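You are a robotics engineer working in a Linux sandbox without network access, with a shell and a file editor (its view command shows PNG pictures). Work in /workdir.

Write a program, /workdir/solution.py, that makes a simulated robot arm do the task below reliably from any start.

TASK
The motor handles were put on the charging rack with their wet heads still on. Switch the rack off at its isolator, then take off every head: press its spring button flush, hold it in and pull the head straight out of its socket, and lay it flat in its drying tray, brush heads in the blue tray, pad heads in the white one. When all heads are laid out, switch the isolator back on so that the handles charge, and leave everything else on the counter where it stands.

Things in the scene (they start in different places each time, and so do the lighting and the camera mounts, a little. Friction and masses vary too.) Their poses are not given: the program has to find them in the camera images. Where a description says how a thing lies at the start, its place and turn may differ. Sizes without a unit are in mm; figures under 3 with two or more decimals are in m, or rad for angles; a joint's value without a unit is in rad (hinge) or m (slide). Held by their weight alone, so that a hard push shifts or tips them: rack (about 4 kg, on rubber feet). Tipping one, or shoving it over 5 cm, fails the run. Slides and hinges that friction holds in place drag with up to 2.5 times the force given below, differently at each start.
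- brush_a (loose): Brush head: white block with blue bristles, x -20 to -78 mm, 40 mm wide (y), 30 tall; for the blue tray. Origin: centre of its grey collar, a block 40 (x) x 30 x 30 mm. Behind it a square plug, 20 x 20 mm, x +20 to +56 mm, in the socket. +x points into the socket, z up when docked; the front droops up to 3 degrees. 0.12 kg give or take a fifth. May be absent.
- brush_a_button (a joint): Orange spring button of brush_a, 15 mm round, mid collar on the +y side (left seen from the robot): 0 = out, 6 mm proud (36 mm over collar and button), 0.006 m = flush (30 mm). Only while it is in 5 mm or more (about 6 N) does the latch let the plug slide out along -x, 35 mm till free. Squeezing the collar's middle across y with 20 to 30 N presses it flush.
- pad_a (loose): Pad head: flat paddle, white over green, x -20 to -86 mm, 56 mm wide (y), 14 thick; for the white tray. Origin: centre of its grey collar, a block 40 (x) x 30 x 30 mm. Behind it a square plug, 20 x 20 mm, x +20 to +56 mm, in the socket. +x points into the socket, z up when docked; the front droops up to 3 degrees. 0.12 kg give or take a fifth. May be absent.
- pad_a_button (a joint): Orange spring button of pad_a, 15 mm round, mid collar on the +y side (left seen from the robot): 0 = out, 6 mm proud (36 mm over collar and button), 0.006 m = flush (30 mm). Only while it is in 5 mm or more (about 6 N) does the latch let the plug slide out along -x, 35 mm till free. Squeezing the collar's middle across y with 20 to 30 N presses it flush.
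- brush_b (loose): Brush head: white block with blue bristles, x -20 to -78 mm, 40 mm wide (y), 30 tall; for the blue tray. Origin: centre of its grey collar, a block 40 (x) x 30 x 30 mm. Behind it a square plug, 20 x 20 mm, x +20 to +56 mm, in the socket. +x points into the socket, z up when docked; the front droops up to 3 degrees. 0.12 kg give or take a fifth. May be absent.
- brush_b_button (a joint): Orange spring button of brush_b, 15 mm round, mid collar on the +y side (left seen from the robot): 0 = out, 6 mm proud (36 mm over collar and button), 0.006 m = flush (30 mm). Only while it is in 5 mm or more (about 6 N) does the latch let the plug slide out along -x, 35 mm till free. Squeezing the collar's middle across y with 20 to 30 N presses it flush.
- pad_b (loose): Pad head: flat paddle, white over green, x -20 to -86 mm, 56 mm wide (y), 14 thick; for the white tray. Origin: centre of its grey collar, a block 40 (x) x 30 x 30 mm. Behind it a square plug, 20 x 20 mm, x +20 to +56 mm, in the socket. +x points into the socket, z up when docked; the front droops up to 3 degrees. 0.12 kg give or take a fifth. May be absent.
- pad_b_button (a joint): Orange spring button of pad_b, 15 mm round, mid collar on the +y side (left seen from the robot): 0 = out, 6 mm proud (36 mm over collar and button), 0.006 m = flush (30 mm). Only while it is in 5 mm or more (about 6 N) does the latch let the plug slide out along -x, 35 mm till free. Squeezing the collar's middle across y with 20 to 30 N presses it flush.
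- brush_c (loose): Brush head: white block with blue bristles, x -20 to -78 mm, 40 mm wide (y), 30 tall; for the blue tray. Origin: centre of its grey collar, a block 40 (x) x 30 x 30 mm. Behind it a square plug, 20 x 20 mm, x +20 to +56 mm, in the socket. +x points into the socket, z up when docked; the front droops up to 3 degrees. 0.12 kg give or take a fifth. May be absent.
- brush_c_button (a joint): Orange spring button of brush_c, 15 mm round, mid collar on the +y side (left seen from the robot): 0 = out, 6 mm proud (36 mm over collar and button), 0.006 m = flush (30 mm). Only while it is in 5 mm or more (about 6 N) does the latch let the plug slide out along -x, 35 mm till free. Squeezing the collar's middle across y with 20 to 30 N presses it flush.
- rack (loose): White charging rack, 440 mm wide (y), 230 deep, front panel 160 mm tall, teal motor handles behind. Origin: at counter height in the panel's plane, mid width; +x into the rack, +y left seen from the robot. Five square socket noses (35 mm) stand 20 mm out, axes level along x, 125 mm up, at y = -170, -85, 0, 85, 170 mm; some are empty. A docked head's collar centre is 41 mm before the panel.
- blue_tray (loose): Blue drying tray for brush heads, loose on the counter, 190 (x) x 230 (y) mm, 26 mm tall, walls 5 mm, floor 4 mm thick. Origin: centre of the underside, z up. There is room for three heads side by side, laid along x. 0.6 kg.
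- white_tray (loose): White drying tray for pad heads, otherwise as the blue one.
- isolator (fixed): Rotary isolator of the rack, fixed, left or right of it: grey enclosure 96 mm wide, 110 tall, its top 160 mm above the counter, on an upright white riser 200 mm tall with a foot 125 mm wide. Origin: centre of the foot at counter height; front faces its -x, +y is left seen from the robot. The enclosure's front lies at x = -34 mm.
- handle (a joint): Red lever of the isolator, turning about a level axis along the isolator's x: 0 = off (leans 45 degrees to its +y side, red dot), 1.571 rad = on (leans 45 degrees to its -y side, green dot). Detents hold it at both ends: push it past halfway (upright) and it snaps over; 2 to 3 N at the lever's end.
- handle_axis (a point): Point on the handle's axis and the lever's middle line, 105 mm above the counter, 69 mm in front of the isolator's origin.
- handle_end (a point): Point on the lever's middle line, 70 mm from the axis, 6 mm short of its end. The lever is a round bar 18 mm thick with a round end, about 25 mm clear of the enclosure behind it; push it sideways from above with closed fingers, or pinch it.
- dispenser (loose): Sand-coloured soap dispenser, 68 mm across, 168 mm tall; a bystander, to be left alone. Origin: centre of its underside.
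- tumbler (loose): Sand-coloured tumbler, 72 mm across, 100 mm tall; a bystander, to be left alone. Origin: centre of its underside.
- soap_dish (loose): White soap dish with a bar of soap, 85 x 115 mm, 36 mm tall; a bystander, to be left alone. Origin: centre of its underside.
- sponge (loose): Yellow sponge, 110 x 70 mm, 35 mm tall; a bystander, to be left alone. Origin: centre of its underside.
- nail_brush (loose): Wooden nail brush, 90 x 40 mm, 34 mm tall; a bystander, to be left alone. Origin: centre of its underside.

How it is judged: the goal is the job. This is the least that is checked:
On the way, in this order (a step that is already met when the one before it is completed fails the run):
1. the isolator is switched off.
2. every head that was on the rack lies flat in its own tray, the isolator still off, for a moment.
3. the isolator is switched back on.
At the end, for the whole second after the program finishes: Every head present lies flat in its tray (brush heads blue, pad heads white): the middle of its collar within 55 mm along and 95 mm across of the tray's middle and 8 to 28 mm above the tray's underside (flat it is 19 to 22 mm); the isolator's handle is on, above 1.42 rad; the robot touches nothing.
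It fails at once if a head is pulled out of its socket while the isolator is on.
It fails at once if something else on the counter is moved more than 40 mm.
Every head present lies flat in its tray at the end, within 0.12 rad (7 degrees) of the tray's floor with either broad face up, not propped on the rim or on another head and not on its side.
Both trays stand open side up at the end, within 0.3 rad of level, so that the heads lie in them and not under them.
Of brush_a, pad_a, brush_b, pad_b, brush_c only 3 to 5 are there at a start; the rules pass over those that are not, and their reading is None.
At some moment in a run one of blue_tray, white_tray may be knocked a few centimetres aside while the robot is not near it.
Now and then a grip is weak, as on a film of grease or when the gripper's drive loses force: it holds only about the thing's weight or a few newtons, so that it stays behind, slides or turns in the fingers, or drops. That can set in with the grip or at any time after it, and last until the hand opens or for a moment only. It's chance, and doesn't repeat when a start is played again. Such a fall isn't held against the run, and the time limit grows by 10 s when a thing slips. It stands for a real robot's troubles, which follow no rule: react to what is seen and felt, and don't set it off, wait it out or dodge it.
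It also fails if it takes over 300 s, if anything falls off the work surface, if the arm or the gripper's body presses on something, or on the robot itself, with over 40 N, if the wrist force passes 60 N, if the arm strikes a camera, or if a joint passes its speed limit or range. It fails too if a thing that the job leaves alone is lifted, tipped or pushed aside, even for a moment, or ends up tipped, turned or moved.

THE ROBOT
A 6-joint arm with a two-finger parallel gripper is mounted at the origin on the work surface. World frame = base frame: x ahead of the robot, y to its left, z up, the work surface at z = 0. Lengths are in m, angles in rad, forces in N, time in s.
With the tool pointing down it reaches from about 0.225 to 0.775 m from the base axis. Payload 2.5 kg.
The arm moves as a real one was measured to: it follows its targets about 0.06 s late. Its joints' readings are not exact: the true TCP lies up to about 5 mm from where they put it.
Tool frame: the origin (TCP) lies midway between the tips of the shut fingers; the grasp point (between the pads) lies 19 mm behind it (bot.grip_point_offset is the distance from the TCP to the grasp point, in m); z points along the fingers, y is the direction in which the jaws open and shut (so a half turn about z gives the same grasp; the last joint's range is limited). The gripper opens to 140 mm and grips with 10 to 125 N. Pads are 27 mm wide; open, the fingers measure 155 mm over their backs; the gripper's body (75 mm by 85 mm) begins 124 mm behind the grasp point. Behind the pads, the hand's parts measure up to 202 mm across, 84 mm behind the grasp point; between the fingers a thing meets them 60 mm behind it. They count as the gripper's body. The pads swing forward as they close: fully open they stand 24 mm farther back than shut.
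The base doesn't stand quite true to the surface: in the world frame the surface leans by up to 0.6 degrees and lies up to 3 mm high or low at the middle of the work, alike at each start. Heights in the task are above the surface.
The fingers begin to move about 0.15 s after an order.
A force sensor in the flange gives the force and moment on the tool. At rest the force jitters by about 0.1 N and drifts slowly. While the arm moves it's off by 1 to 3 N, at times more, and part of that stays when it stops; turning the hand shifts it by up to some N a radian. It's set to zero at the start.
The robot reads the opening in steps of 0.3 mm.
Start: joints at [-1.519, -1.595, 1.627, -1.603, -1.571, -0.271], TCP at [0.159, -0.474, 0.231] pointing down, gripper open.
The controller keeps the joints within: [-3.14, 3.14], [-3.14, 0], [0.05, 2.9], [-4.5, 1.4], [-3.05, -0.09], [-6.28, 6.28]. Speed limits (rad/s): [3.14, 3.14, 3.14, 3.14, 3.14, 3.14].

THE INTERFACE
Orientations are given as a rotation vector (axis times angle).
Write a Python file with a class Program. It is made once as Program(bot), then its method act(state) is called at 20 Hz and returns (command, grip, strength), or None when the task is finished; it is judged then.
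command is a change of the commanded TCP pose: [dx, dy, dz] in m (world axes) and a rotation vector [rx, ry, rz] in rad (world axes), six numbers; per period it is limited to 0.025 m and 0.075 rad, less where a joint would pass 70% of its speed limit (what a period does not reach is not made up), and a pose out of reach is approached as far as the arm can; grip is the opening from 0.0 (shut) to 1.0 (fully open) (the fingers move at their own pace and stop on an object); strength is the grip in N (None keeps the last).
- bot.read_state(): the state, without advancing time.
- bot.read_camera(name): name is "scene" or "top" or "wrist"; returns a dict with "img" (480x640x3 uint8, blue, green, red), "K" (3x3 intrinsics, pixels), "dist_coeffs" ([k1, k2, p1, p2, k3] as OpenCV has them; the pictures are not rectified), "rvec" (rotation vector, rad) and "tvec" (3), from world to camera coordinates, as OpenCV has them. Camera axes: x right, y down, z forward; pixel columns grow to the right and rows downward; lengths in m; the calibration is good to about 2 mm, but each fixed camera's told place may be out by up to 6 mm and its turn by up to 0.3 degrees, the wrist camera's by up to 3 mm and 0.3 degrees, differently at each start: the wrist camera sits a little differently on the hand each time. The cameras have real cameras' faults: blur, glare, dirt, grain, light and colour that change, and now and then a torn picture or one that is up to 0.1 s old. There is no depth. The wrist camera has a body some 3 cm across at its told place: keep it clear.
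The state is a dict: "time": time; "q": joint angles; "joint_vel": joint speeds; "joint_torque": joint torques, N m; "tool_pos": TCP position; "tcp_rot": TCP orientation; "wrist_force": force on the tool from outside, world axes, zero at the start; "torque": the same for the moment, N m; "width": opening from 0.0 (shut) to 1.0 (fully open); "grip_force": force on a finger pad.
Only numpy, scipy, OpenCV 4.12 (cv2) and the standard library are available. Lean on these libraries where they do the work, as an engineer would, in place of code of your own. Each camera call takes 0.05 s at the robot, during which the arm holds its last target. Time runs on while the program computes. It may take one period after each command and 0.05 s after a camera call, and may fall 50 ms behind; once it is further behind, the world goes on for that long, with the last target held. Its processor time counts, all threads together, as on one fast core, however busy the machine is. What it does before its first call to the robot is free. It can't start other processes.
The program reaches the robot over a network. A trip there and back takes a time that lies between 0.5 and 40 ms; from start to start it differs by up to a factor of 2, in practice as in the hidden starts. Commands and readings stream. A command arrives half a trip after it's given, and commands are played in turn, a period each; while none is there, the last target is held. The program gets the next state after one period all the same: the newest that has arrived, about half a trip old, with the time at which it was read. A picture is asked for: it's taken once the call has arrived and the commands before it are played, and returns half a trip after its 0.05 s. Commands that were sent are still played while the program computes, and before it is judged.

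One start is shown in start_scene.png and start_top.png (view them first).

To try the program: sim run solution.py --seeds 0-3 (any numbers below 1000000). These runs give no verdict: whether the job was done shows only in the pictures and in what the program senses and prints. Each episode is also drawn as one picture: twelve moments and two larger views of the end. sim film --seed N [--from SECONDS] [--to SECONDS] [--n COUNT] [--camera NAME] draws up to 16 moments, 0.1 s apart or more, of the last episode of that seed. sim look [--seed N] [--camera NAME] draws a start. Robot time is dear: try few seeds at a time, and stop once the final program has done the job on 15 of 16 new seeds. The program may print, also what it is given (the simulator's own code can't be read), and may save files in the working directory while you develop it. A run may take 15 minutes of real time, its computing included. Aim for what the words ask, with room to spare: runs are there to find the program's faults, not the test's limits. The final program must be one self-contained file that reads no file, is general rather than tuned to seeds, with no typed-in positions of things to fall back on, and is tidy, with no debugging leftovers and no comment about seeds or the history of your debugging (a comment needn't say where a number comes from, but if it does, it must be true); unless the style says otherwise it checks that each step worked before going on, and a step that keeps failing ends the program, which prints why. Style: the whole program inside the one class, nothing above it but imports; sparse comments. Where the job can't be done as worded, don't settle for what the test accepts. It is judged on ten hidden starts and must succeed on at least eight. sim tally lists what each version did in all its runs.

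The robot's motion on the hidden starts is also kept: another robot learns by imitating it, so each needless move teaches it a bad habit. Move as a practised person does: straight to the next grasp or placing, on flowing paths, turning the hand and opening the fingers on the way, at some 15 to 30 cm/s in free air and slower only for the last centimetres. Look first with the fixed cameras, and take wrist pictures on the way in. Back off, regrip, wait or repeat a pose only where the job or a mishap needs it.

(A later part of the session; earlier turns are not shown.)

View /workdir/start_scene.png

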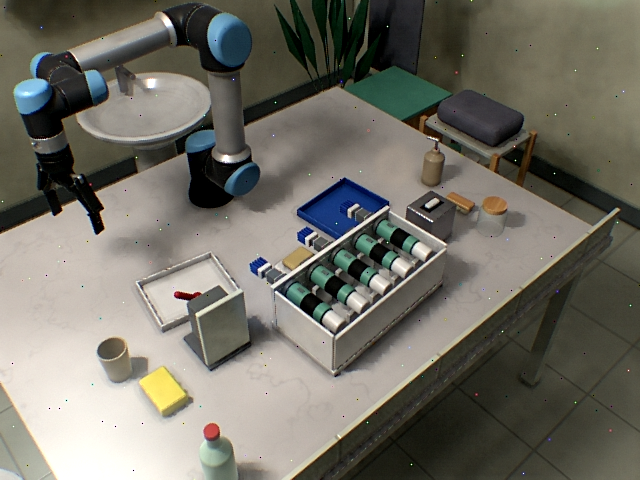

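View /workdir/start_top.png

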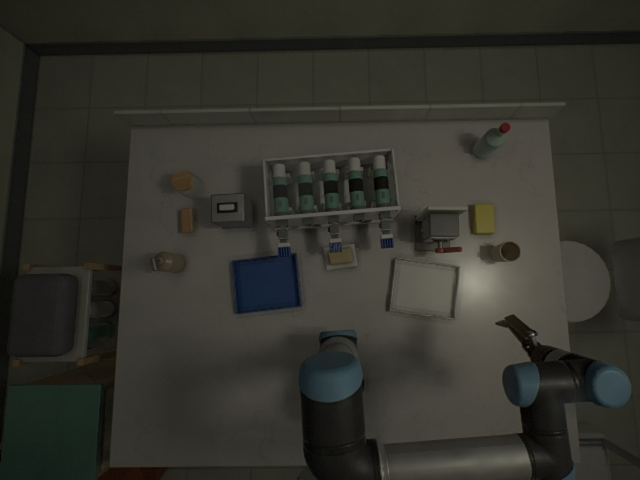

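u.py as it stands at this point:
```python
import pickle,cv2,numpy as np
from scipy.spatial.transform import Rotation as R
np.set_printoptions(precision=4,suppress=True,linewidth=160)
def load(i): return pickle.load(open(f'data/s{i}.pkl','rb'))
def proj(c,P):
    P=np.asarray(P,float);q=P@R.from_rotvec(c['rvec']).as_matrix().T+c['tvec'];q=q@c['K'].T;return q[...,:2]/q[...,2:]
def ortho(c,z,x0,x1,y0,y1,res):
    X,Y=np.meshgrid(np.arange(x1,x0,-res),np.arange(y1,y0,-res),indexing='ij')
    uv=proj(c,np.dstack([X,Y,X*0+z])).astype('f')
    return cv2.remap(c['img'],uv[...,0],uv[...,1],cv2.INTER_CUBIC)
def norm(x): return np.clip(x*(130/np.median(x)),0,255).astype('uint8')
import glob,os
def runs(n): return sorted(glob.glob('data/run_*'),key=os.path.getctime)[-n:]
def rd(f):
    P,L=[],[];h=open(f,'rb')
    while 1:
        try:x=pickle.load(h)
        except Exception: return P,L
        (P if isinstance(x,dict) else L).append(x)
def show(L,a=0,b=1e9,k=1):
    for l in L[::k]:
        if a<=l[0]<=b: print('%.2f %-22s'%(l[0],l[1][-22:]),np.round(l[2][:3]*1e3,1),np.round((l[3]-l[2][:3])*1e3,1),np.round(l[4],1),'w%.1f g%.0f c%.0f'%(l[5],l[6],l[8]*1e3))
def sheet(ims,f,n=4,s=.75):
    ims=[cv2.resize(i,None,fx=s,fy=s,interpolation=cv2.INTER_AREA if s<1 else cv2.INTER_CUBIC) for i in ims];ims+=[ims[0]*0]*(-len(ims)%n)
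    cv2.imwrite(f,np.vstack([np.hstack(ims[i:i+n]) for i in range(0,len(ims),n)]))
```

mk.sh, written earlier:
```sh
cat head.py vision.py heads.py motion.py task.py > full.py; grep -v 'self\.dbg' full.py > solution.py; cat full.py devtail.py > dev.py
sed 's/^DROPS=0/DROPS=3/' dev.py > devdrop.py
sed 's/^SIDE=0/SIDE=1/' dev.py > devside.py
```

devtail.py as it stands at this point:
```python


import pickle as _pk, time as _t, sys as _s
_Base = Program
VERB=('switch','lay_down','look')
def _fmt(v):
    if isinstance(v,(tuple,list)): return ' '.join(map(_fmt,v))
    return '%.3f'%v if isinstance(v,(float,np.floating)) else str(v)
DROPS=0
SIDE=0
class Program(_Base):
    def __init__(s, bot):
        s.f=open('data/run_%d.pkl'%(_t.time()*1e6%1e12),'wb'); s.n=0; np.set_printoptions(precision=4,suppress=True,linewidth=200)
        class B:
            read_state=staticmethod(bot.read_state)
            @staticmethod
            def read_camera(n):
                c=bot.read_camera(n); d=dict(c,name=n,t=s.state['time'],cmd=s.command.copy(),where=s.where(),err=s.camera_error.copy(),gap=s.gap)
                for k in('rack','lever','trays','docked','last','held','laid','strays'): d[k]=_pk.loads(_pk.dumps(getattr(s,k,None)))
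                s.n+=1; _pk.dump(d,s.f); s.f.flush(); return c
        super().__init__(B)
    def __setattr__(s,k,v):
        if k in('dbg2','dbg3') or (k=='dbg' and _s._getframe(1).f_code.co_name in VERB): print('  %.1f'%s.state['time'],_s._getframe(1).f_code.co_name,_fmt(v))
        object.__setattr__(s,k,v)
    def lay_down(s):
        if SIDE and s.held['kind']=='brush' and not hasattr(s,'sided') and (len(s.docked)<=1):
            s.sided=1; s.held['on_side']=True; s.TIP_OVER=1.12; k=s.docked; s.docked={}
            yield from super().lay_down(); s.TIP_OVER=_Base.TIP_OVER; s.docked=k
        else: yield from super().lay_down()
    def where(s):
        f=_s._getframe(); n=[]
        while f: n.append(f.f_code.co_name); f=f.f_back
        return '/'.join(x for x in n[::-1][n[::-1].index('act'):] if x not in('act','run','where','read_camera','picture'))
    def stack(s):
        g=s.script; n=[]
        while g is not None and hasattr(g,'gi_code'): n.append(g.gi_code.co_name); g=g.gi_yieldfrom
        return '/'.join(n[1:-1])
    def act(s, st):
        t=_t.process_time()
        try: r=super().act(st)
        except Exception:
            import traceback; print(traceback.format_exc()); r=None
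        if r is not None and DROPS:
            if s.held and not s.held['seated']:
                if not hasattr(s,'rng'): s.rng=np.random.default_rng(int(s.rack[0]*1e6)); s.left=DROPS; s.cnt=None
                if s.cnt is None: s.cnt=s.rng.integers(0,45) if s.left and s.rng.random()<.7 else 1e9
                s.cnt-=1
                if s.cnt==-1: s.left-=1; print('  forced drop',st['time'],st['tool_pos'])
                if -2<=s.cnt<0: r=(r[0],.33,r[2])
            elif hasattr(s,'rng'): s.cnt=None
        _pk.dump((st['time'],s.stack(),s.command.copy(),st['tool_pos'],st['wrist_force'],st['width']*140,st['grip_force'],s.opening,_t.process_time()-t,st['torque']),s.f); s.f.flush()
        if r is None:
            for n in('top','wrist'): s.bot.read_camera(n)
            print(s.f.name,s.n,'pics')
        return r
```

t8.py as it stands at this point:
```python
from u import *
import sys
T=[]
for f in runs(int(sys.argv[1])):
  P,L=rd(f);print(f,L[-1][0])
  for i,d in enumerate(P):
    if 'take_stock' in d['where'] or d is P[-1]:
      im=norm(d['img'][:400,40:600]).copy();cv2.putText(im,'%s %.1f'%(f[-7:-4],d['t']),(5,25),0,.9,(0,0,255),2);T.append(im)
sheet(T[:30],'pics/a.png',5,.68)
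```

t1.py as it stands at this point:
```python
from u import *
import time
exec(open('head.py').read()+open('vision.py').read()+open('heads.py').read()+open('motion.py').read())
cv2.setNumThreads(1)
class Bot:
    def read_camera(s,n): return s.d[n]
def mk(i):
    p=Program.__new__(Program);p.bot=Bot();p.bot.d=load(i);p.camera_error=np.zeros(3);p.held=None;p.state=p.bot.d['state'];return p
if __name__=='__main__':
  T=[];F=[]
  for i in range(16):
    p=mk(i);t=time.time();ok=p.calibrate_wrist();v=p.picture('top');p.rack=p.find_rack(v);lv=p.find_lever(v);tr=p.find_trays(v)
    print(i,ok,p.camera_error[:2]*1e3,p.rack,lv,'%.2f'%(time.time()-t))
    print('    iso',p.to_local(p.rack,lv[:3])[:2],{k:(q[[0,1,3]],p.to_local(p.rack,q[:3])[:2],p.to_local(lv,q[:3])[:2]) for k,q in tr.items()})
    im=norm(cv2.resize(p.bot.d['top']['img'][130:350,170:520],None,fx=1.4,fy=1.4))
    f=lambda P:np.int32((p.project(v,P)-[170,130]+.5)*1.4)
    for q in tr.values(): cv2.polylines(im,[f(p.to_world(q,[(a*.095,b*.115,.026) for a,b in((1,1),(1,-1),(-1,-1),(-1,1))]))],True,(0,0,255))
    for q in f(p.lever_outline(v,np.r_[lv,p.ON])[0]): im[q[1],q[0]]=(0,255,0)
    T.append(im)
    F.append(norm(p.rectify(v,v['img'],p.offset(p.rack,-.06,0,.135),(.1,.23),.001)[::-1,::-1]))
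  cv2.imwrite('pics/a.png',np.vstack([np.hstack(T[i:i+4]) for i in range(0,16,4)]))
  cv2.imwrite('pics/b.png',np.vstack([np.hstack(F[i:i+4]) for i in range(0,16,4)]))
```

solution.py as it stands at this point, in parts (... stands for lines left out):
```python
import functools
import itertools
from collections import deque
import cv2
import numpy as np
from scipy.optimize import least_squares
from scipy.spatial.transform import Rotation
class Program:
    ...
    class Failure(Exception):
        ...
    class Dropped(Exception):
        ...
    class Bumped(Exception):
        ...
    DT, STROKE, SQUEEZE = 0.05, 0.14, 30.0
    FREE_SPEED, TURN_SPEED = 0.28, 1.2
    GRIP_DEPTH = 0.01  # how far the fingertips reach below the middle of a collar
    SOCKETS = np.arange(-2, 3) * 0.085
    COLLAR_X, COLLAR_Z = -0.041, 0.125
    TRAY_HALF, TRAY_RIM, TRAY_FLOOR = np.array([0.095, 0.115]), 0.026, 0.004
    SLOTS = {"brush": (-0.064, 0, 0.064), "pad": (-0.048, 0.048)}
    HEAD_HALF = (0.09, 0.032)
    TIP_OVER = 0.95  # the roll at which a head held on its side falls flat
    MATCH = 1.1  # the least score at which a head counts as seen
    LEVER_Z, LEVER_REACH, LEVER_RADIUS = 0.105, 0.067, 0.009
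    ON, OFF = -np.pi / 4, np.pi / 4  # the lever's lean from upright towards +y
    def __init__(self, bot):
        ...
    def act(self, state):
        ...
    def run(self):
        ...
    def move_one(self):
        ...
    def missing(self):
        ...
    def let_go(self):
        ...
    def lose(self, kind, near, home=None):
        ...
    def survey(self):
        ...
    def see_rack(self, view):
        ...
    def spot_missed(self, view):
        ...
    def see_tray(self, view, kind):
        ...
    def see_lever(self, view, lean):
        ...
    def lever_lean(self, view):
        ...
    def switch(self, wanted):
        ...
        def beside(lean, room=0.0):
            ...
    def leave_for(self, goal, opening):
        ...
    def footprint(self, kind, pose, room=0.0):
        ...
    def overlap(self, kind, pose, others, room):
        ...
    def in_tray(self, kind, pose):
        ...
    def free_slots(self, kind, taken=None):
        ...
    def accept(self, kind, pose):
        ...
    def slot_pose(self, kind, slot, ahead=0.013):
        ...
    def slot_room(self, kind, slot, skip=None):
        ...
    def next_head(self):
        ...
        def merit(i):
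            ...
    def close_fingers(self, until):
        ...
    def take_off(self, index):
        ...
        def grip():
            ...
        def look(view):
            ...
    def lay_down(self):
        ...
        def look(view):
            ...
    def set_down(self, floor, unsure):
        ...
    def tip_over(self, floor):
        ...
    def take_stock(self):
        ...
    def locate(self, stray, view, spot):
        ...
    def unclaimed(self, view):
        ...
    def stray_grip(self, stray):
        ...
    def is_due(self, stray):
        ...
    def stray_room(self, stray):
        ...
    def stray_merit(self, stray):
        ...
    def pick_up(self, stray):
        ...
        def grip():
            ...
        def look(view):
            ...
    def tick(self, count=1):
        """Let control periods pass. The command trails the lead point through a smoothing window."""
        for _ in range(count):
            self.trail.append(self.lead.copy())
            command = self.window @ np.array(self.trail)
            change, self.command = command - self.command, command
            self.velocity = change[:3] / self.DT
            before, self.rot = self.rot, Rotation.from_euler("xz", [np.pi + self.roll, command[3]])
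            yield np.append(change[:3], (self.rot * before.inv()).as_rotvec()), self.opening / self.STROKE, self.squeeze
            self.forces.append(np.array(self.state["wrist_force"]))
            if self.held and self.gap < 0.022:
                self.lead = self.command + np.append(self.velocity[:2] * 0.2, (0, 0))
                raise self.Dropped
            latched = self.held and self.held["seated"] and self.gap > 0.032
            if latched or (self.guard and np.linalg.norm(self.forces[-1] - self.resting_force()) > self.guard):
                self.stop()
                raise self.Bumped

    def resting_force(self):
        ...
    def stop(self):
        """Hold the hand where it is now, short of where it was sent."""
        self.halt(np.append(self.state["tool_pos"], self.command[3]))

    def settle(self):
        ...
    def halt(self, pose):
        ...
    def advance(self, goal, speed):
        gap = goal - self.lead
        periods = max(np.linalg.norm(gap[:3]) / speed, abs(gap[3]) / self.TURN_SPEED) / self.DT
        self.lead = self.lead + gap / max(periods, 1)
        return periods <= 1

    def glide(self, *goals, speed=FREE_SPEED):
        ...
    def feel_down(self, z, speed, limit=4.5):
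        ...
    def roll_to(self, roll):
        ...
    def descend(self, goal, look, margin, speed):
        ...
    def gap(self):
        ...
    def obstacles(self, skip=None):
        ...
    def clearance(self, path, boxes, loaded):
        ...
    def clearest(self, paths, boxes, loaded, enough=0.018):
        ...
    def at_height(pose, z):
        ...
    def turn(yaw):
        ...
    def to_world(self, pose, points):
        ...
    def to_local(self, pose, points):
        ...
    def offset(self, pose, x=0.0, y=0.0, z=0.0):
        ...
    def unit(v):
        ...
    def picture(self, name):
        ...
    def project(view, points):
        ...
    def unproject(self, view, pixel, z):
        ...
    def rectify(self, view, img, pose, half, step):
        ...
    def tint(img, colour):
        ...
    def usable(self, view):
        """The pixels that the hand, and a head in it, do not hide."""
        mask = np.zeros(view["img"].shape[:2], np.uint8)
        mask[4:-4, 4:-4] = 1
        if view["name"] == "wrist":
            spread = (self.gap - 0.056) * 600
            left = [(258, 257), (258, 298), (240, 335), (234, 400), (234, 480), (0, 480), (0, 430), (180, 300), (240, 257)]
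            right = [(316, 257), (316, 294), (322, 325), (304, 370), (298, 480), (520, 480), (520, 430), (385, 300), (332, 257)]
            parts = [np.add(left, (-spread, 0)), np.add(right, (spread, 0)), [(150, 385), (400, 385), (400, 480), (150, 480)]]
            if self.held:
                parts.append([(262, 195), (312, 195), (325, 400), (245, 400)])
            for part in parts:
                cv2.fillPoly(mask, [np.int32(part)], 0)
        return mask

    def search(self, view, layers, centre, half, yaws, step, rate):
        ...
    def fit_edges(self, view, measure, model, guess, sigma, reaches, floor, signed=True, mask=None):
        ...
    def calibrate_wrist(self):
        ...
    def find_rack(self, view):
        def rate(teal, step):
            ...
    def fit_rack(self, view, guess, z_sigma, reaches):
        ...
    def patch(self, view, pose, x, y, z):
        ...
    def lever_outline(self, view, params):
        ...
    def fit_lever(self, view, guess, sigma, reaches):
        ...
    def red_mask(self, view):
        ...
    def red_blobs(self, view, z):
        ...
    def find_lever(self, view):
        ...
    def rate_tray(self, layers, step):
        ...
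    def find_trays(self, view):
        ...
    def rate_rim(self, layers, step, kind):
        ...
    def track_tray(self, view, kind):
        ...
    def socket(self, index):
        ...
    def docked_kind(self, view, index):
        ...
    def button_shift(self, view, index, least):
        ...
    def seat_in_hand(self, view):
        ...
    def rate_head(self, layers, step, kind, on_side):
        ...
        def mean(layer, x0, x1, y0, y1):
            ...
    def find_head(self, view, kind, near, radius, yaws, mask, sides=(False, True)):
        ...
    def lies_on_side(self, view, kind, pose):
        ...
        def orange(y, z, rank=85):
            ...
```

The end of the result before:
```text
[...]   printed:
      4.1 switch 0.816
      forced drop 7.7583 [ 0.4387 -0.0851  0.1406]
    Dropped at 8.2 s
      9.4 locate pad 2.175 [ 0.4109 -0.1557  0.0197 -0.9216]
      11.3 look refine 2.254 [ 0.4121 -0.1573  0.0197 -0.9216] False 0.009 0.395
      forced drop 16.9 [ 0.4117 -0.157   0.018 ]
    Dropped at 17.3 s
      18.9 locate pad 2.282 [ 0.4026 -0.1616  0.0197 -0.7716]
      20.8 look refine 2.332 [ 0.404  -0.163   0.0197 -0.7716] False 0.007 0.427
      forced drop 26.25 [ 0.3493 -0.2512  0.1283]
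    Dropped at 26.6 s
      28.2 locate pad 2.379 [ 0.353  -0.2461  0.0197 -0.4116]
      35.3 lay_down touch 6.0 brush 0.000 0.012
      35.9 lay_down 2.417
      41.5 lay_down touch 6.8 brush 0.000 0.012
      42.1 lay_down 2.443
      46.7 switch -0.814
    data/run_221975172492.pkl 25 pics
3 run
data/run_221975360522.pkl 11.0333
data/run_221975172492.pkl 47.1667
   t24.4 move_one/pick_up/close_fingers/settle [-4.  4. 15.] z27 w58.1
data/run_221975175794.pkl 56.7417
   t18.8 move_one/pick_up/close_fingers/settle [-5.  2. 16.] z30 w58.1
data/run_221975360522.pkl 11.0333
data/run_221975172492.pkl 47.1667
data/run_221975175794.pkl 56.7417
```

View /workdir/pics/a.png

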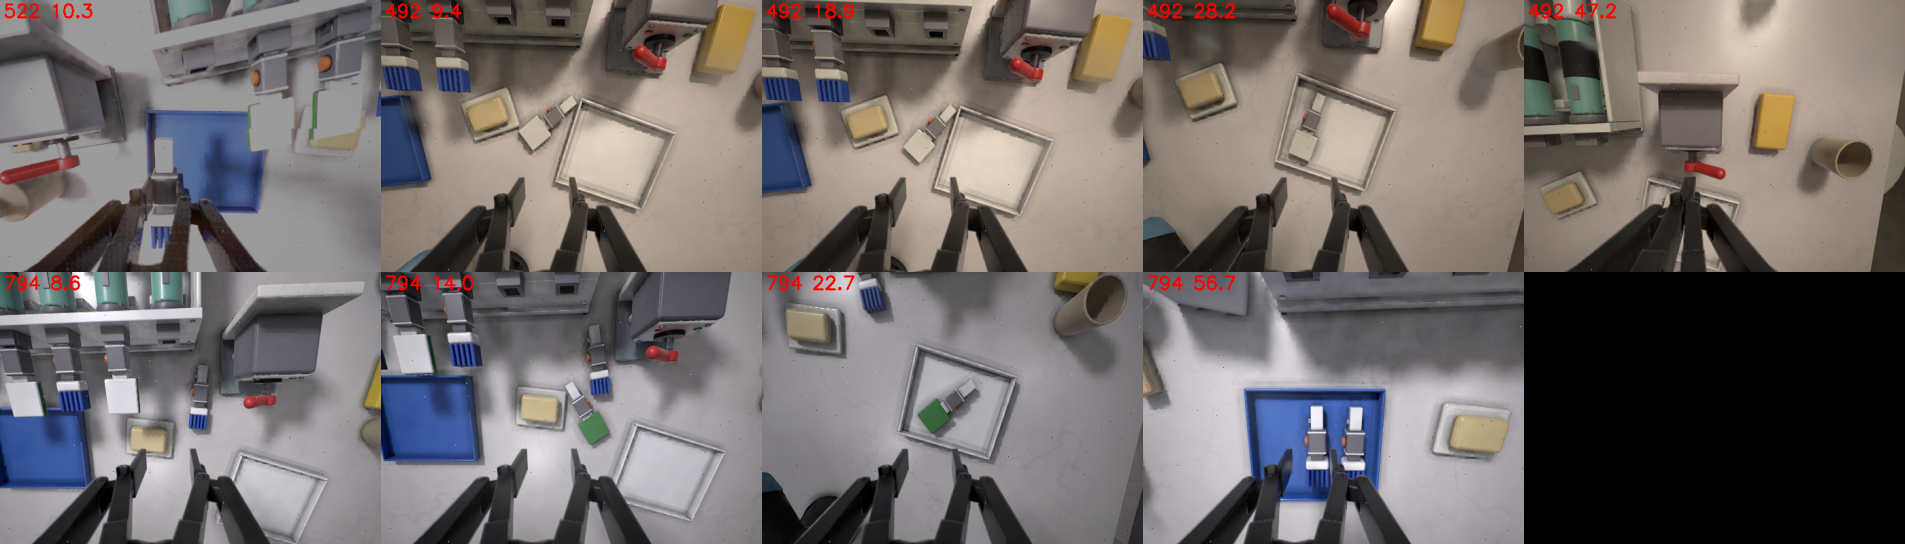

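```bash
cd /workdir; python3 - <<'E'
def rep(a,b):
    global s
    assert a in s,a
    s=s.replace(a,b)
s=open('motion.py').read()
rep('''            if self.held and self.gap < 0.022:
''','''            if self.held and self.state["grip_force"] < 4 and self.velocity[2] < -0.05:
                self.stop()  # the head may be falling into the hand's way
                self.held["slack"] = True
            if self.held and self.gap < 0.022:
''')
rep('''        gap = goal - self.lead
        periods = max(np.linalg.norm(gap[:3]) / speed, abs(gap[3]) / self.TURN_SPEED) / self.DT
        self.lead = self.lead + gap / max(periods, 1)
''','''        if self.held and self.held.get("slack"):
            speed = min(speed, 0.025)
        way = goal - self.lead
        periods = max(np.linalg.norm(way[:3]) / speed, abs(way[3]) / self.TURN_SPEED) / self.DT
        self.lead = self.lead + way / max(periods, 1)
''')
rep('''        self.halt(np.append(self.state["tool_pos"], self.command[3]))
''','''        self.halt(np.append(self.state["tool_pos"], self.command[3]))
        self.velocity = np.zeros(3)
''')
open('motion.py','w').write(s)
s=open('vision.py').read()
rep('''(320,''' if 0 else '''            right = [(316, 257), (316, 294), (322, 325), (304, 370), (298, 480), (520, 480), (520, 430), (385, 300), (332, 257)]
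            parts = [np.add(left, (-spread, 0)), np.add(right, (spread, 0)), [(150, 385), (400, 385), (400, 480), (150, 480)]]
''','''            right = [(316, 257), (316, 294), (322, 325), (304, 370), (298, 480), (520, 480), (520, 430), (385, 300),
                     (332, 257)]
            palm = [(150, 385), (400, 385), (400, 480), (150, 480)]
            parts = [np.add(left, (-spread, 0)), np.add(right, (spread, 0)), palm]
''')
open('vision.py','w').write(s)
E
sh mk.sh; sed 's/s.cnt=s.rng.integers(0,45) if s.left and s.rng.random()<.7 else 1e9/s.cnt=1e9\n                if s.cnt>1e5 and s.left and "descend" in s.stack() and st["tool_pos"][2]<.075+.012*s.left: s.cnt=0/' devdrop.py > devlow.py; sim run devlow.py --seeds 24 | grep -v drawn; sim run solution.py --seeds 200-207
```

```text
seed 24: ran (70.68 s, 2.7 s of it while the program computed)
  peaks (forces smoothed over 0.04 s; joint_speed as a share of its limit): {'wrist_N': 15.33, 'joint_speed': 0.4}
  printed:
      6.2 switch 0.835
      forced drop 10.3833 [0.4234 0.2892 0.1043]
    Dropped at 10.8 s
      12.2 locate brush 2.425 [ 0.4304  0.2814  0.022  -0.0216]
      13.9 look refine 2.347 [ 0.4304  0.2814  0.022  -0.0216] False 0.013 0.395
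      22.2 lay_down touch 7.5 brush 0.000 0.035
      22.8 lay_down 2.144
      forced drop 28.4917 [ 0.4401 -0.2577  0.0974]
    Dropped at 28.9 s
      30.3 locate pad 2.260 [ 0.4446 -0.2938  0.0216  0.3384]
      31.6 look refine 2.077 [ 0.4484 -0.2925  0.0216  0.3384] False 0.007 0.490
      40.0 lay_down touch 12.4 pad 0.000 0.035
      40.6 lay_down 1.889
      48.9 lay_down touch 5.0 brush 0.000 0.040
      49.5 lay_down 2.277
      forced drop 55.2333 [ 0.4294 -0.3542  0.082 ]
    Dropped at 55.6 s
      57.1 locate pad 2.122 [ 0.4274 -0.3512  0.0208  0.0384]
      57.1 locate pad 1.914 [ 0.4376 -0.2676  0.0208 -0.1416]
      64.3 lay_down touch 7.7 brush 0.000 0.012
      64.9 lay_down 2.308
      68.8 switch -0.809
    data/run_222108636099.pkl 36 pics
1 run
seed 200: ran (28.6 s, 0.09 s of it while the program computed)
  peaks (forces smoothed over 0.04 s; joint_speed as a share of its limit): {'wrist_N': 10.84, 'joint_speed': 0.3}
seed 201: ran (33.08 s, 0.1 s of it while the program computed)
  peaks (forces smoothed over 0.04 s; joint_speed as a share of its limit): {'wrist_N': 11.13, 'joint_speed': 0.35}
seed 202: ran (51.98 s, 0.1 s of it while the program computed)
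  peaks (forces smoothed over 0.04 s; joint_speed as a share of its limit): {'wrist_N': 11.27, 'joint_speed': 0.24}
seed 203: ran (32.75 s, 0.09 s of it while the program computed)
  peaks (forces smoothed over 0.04 s; joint_speed as a share of its limit): {'wrist_N': 14.13, 'joint_speed': 0.24}
seed 204: ran (40.48 s, 0.17 s of it while the program computed)
  peaks (forces smoothed over 0.04 s; joint_speed as a share of its limit): {'wrist_N': 12.24, 'joint_speed': 0.24}
seed 205: ran (34.62 s)
  peaks (forces smoothed over 0.04 s; joint_speed as a share of its limit): {'wrist_N': 20.83, 'joint_speed': 0.23}
seed 206: ran (41.3 s, 0.11 s of it while the program computed)
  peaks (forces smoothed over 0.04 s; joint_speed as a share of its limit): {'wrist_N': 30.57, 'joint_speed': 0.22}
seed 207: ran (31.17 s, 0.11 s of it while the program computed)
  peaks (forces smoothed over 0.04 s; joint_speed as a share of its limit): {'wrist_N': 13.6, 'joint_speed': 0.34}
seed 200 drawn, picture: /workdir/pics/film_143_200.png
seed 201 drawn, picture: /workdir/pics/film_143_201.png
seed 202 drawn, picture: /workdir/pics/film_143_202.png
seed 203 drawn, picture: /workdir/pics/film_143_203.png
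seed 204 drawn, picture: /workdir/pics/film_143_204.png
seed 205 drawn, picture: /workdir/pics/film_143_205.png
seed 206 drawn, picture: /workdir/pics/film_143_206.png
seed 207 drawn, picture: /workdir/pics/film_143_207.png
8 run
```

```bash
cd /workdir; sim run solution.py --seeds 208-215 | grep -v drawn; sim tally | tail -3; cat > ends.py <<'E'
from u import *
import sys
T=[]
for s in sys.argv[1:]:
    im=cv2.imread(max(glob.glob(f'pics/film_*_{s}.png'),key=os.path.getmtime));b=im[675:]
    a=np.hstack([cv2.resize(b[130:350,150:450],(382,280)),cv2.resize(b[130:330,740:1080],(476,280),interpolation=cv2.INTER_CUBIC)]);a=norm(a).copy();cv2.putText(a,s,(5,20),0,.7,(0,0,255),2);T.append(a)
sheet(T[:8],'pics/a.png',2,1.1);sheet(T[8:],'pics/b.png',2,1.1)
E
python3 ends.py $(seq 200 215)
```

View /workdir/pics/a.png

View /workdir/pics/b.png

```text
seed 208: ran (35.27 s, 0.11 s of it while the program computed)
  peaks (forces smoothed over 0.04 s; joint_speed as a share of its limit): {'wrist_N': 13.87, 'joint_speed': 0.3}
seed 209: ran (49.48 s, 0.09 s of it while the program computed)
  peaks (forces smoothed over 0.04 s; joint_speed as a share of its limit): {'wrist_N': 14.51, 'joint_speed': 0.36}
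  printed:
    Bumped at 8.5 s
seed 210: ran (48.98 s, 0.12 s of it while the program computed)
  peaks (forces smoothed over 0.04 s; joint_speed as a share of its limit): {'wrist_N': 13.3, 'joint_speed': 0.27}
seed 211: ran (34.31 s, 0.14 s of it while the program computed)
  peaks (forces smoothed over 0.04 s; joint_speed as a share of its limit): {'wrist_N': 11.77, 'joint_speed': 0.26}
seed 212: ran (47.43 s, 0.12 s of it while the program computed)
  peaks (forces smoothed over 0.04 s; joint_speed as a share of its limit): {'wrist_N': 19.28, 'joint_speed': 0.33}
seed 213: ran (40.67 s, 0.15 s of it while the program computed)
  peaks (forces smoothed over 0.04 s; joint_speed as a share of its limit): {'wrist_N': 12.15, 'joint_speed': 0.31}
seed 214: ran (32.96 s, 0.06 s of it while the program computed)
  peaks (forces smoothed over 0.04 s; joint_speed as a share of its limit): {'wrist_N': 13.14, 'joint_speed': 0.3}
seed 215: ran (32.57 s, 0.12 s of it while the program computed)
  peaks (forces smoothed over 0.04 s; joint_speed as a share of its limit): {'wrist_N': 13.77, 'joint_speed': 0.3}
8 run
version 15, devdrop.py: 3 runs, on seeds 22,24-25; peak wrist force 65 N, highest fall 100 mm, largest shift of a thing to be left alone 1 mm
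version 16, devlow.py: 1 runs, on seeds 24; peak wrist force 15 N, highest fall 39 mm, largest shift of a thing to be left alone 0 mm
version 17, solution.py as it stands: 16 runs, on seeds 200-215; peak wrist force 31 N, highest fall 2 mm, largest shift of a thing to be left alone 0 mm
```

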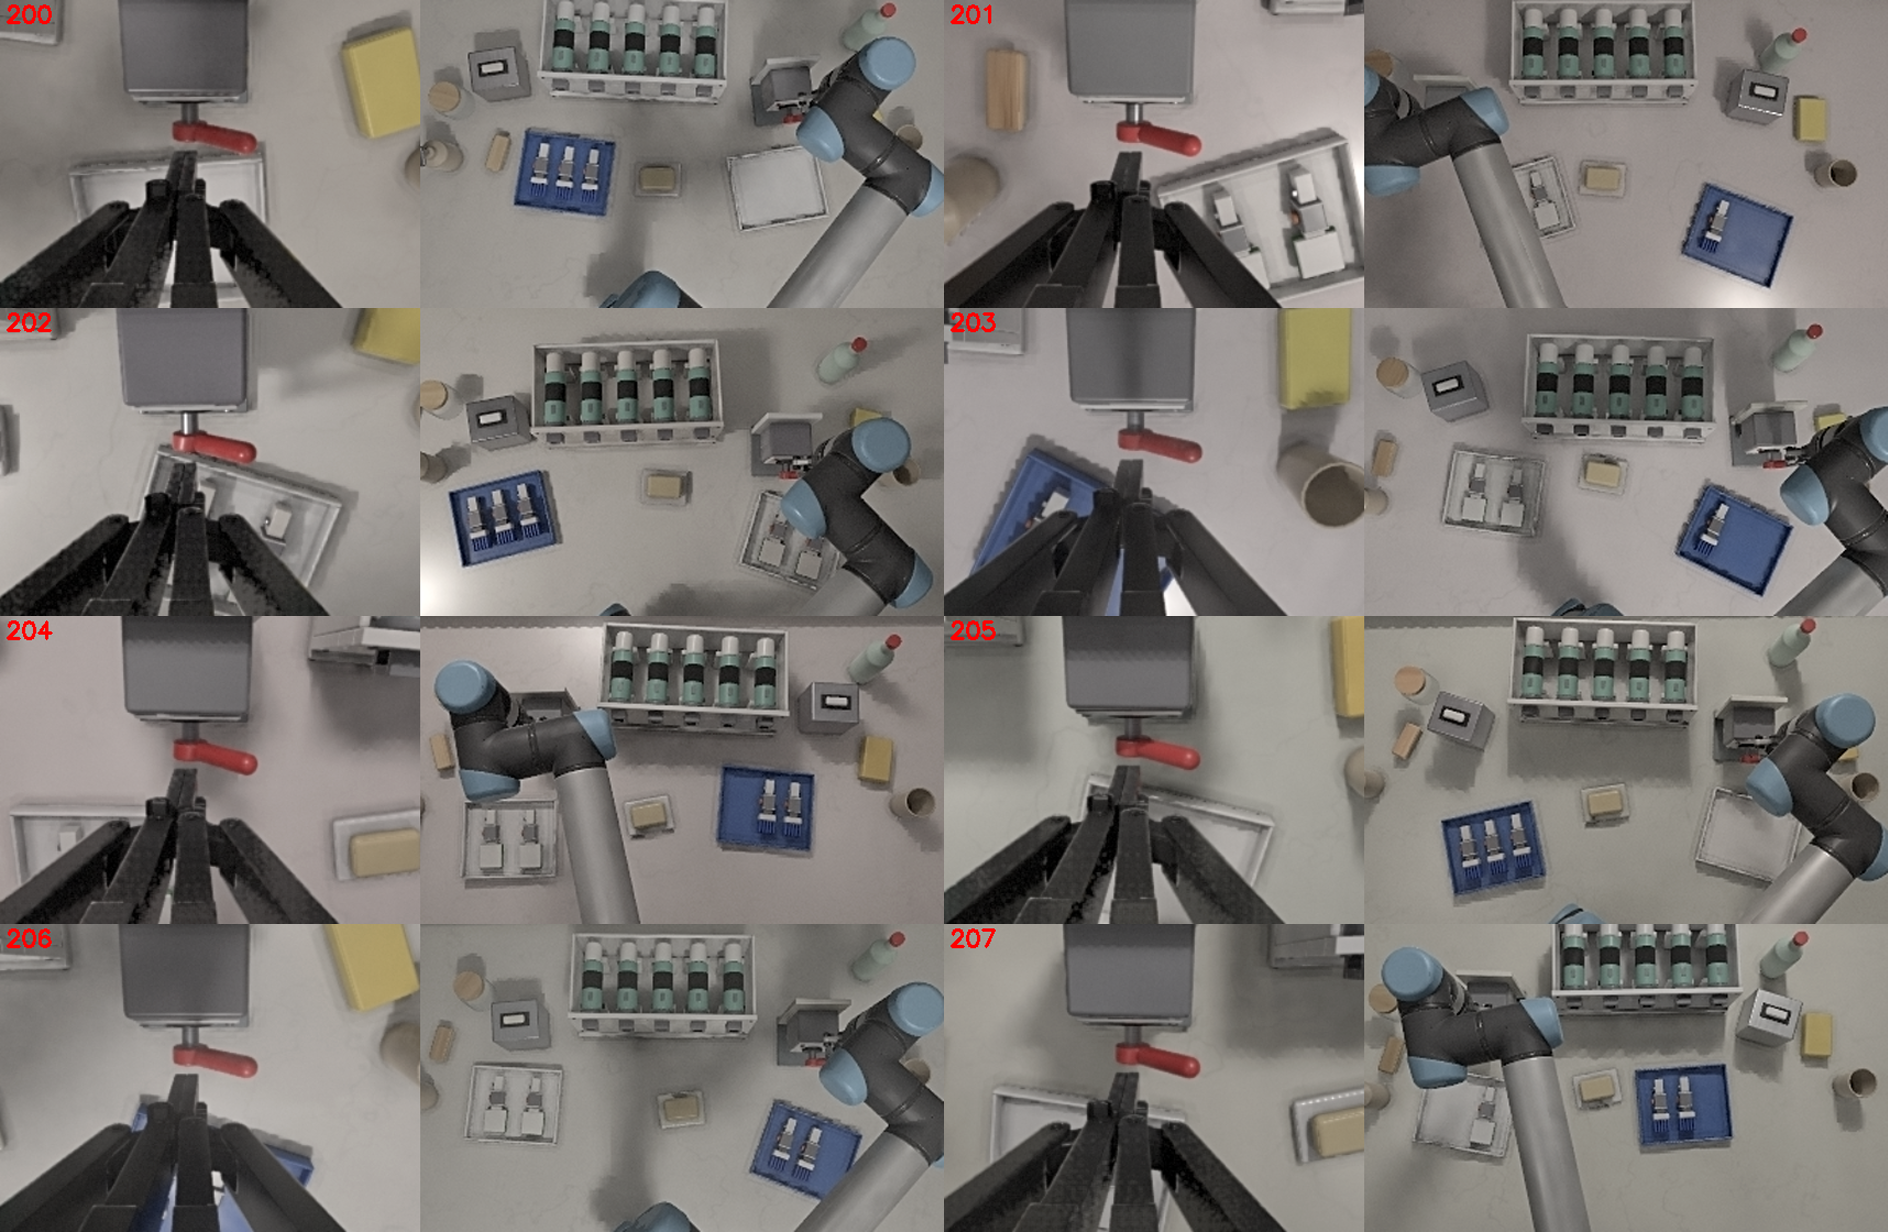

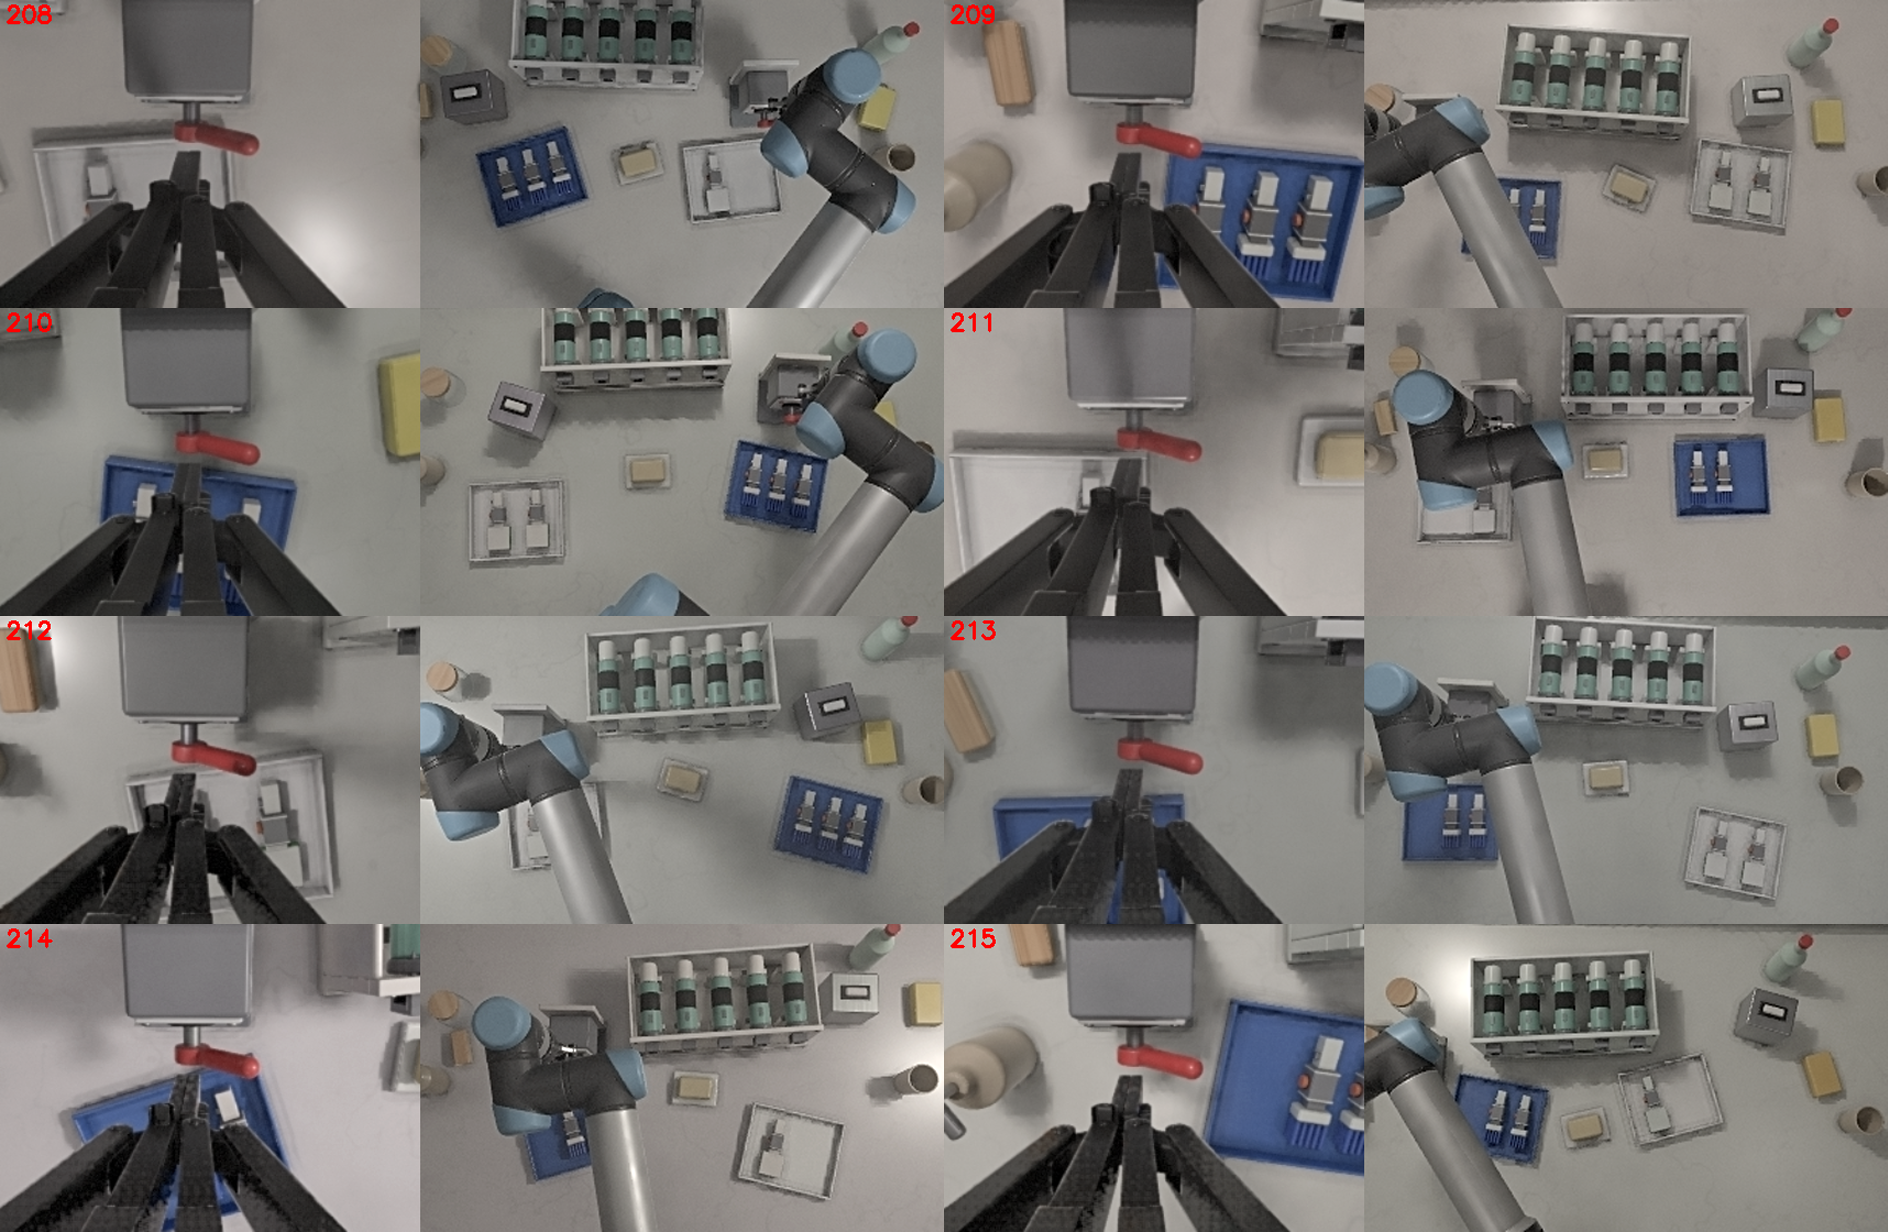

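```bash
cd /workdir; sim film --seed 209 --from 7.9 --to 11.2 --n 12 --camera wrist; grep -n -i -e dbg -e seed -e "open(" solution.py; head -62 solution.py; ls -t pics/part* | head -1 | xargs -I{} cp {} pics/a.png
```

View /workdir/pics/a.png

```text
picture: /workdir/pics/part_2_209.png
import functools
import itertools
from collections import deque

import cv2
import numpy as np
from scipy.optimize import least_squares
from scipy.spatial.transform import Rotation


class Program:
    """Poses are [x, y, z, yaw]. The hand points down, with its camera on the pose's +x side."""

    class Failure(Exception):
        pass

    class Dropped(Exception):
        pass

    class Bumped(Exception):
        pass

    DT, STROKE, SQUEEZE = 0.05, 0.14, 30.0
    FREE_SPEED, TURN_SPEED = 0.28, 1.2
    GRIP_DEPTH = 0.01  # how far the fingertips reach below the middle of a collar
    SOCKETS = np.arange(-2, 3) * 0.085
    COLLAR_X, COLLAR_Z = -0.041, 0.125
    TRAY_HALF, TRAY_RIM, TRAY_FLOOR = np.array([0.095, 0.115]), 0.026, 0.004
    SLOTS = {"brush": (-0.064, 0, 0.064), "pad": (-0.048, 0.048)}
    HEAD_HALF = (0.09, 0.032)
    TIP_OVER = 0.95  # the roll at which a head held on its side falls flat
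    MATCH = 1.1  # the least score at which a head counts as seen
    LEVER_Z, LEVER_REACH, LEVER_RADIUS = 0.105, 0.067, 0.009
    ON, OFF = -np.pi / 4, np.pi / 4  # the lever's lean from upright towards +y

    def __init__(self, bot):
        cv2.setNumThreads(1)
        self.bot = bot
        self.state = bot.read_state()
        self.rot, self.roll = Rotation.from_rotvec(self.state["tcp_rot"]), 0.0
        self.command = np.append(self.state["tool_pos"], self.rot.as_euler("xyz")[2])
        self.window = np.hanning(11)[1:-1] / np.hanning(11).sum()
        self.trail = deque(maxlen=len(self.window))
        self.halt(self.command)
        self.velocity = np.zeros(3)
        self.opening, self.squeeze = self.STROKE, self.SQUEEZE
        self.held, self.guard = None, None
        self.forces = deque([np.zeros(3)], maxlen=21)
        self.camera_error = np.zeros(3)
        self.laid = {"brush": [], "pad": []}  # poses in their tray's frame
        self.strays = []  # heads that are neither docked, held nor laid
        self.tried = set()  # sockets whose head has been pulled at
        self.script = self.run()

    def act(self, state):
        self.state = state
        try:
            return next(self.script, None)
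        except self.Failure as failure:
            print("Stopped:", failure)
            return None
```

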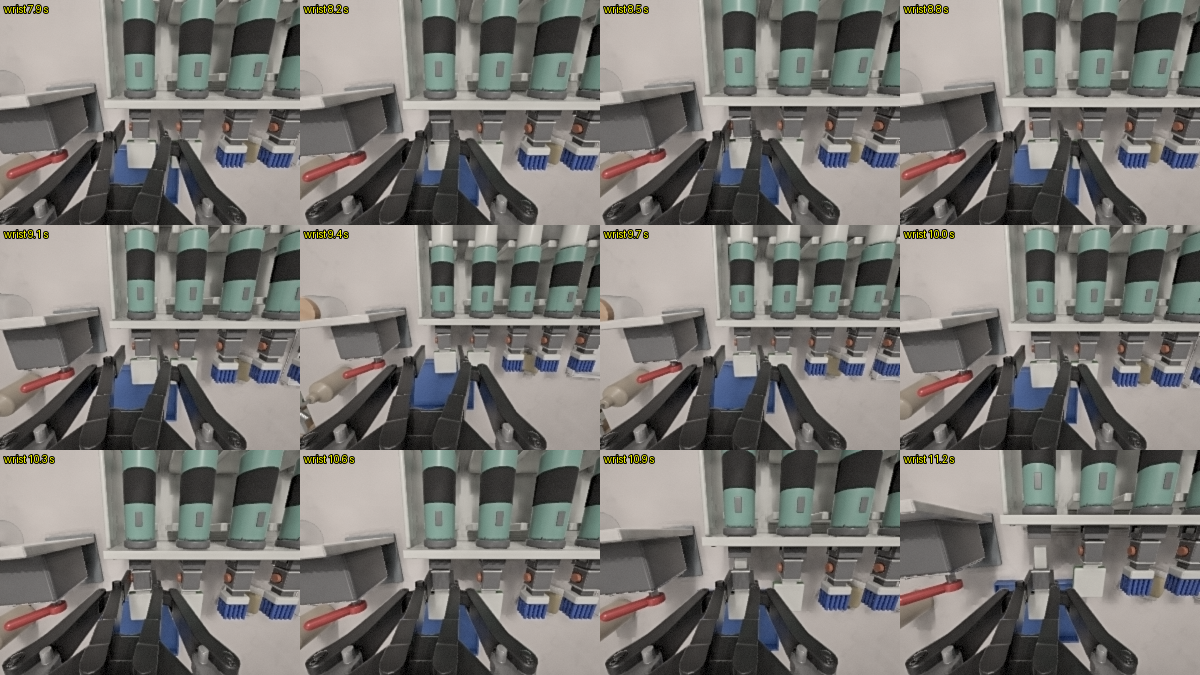

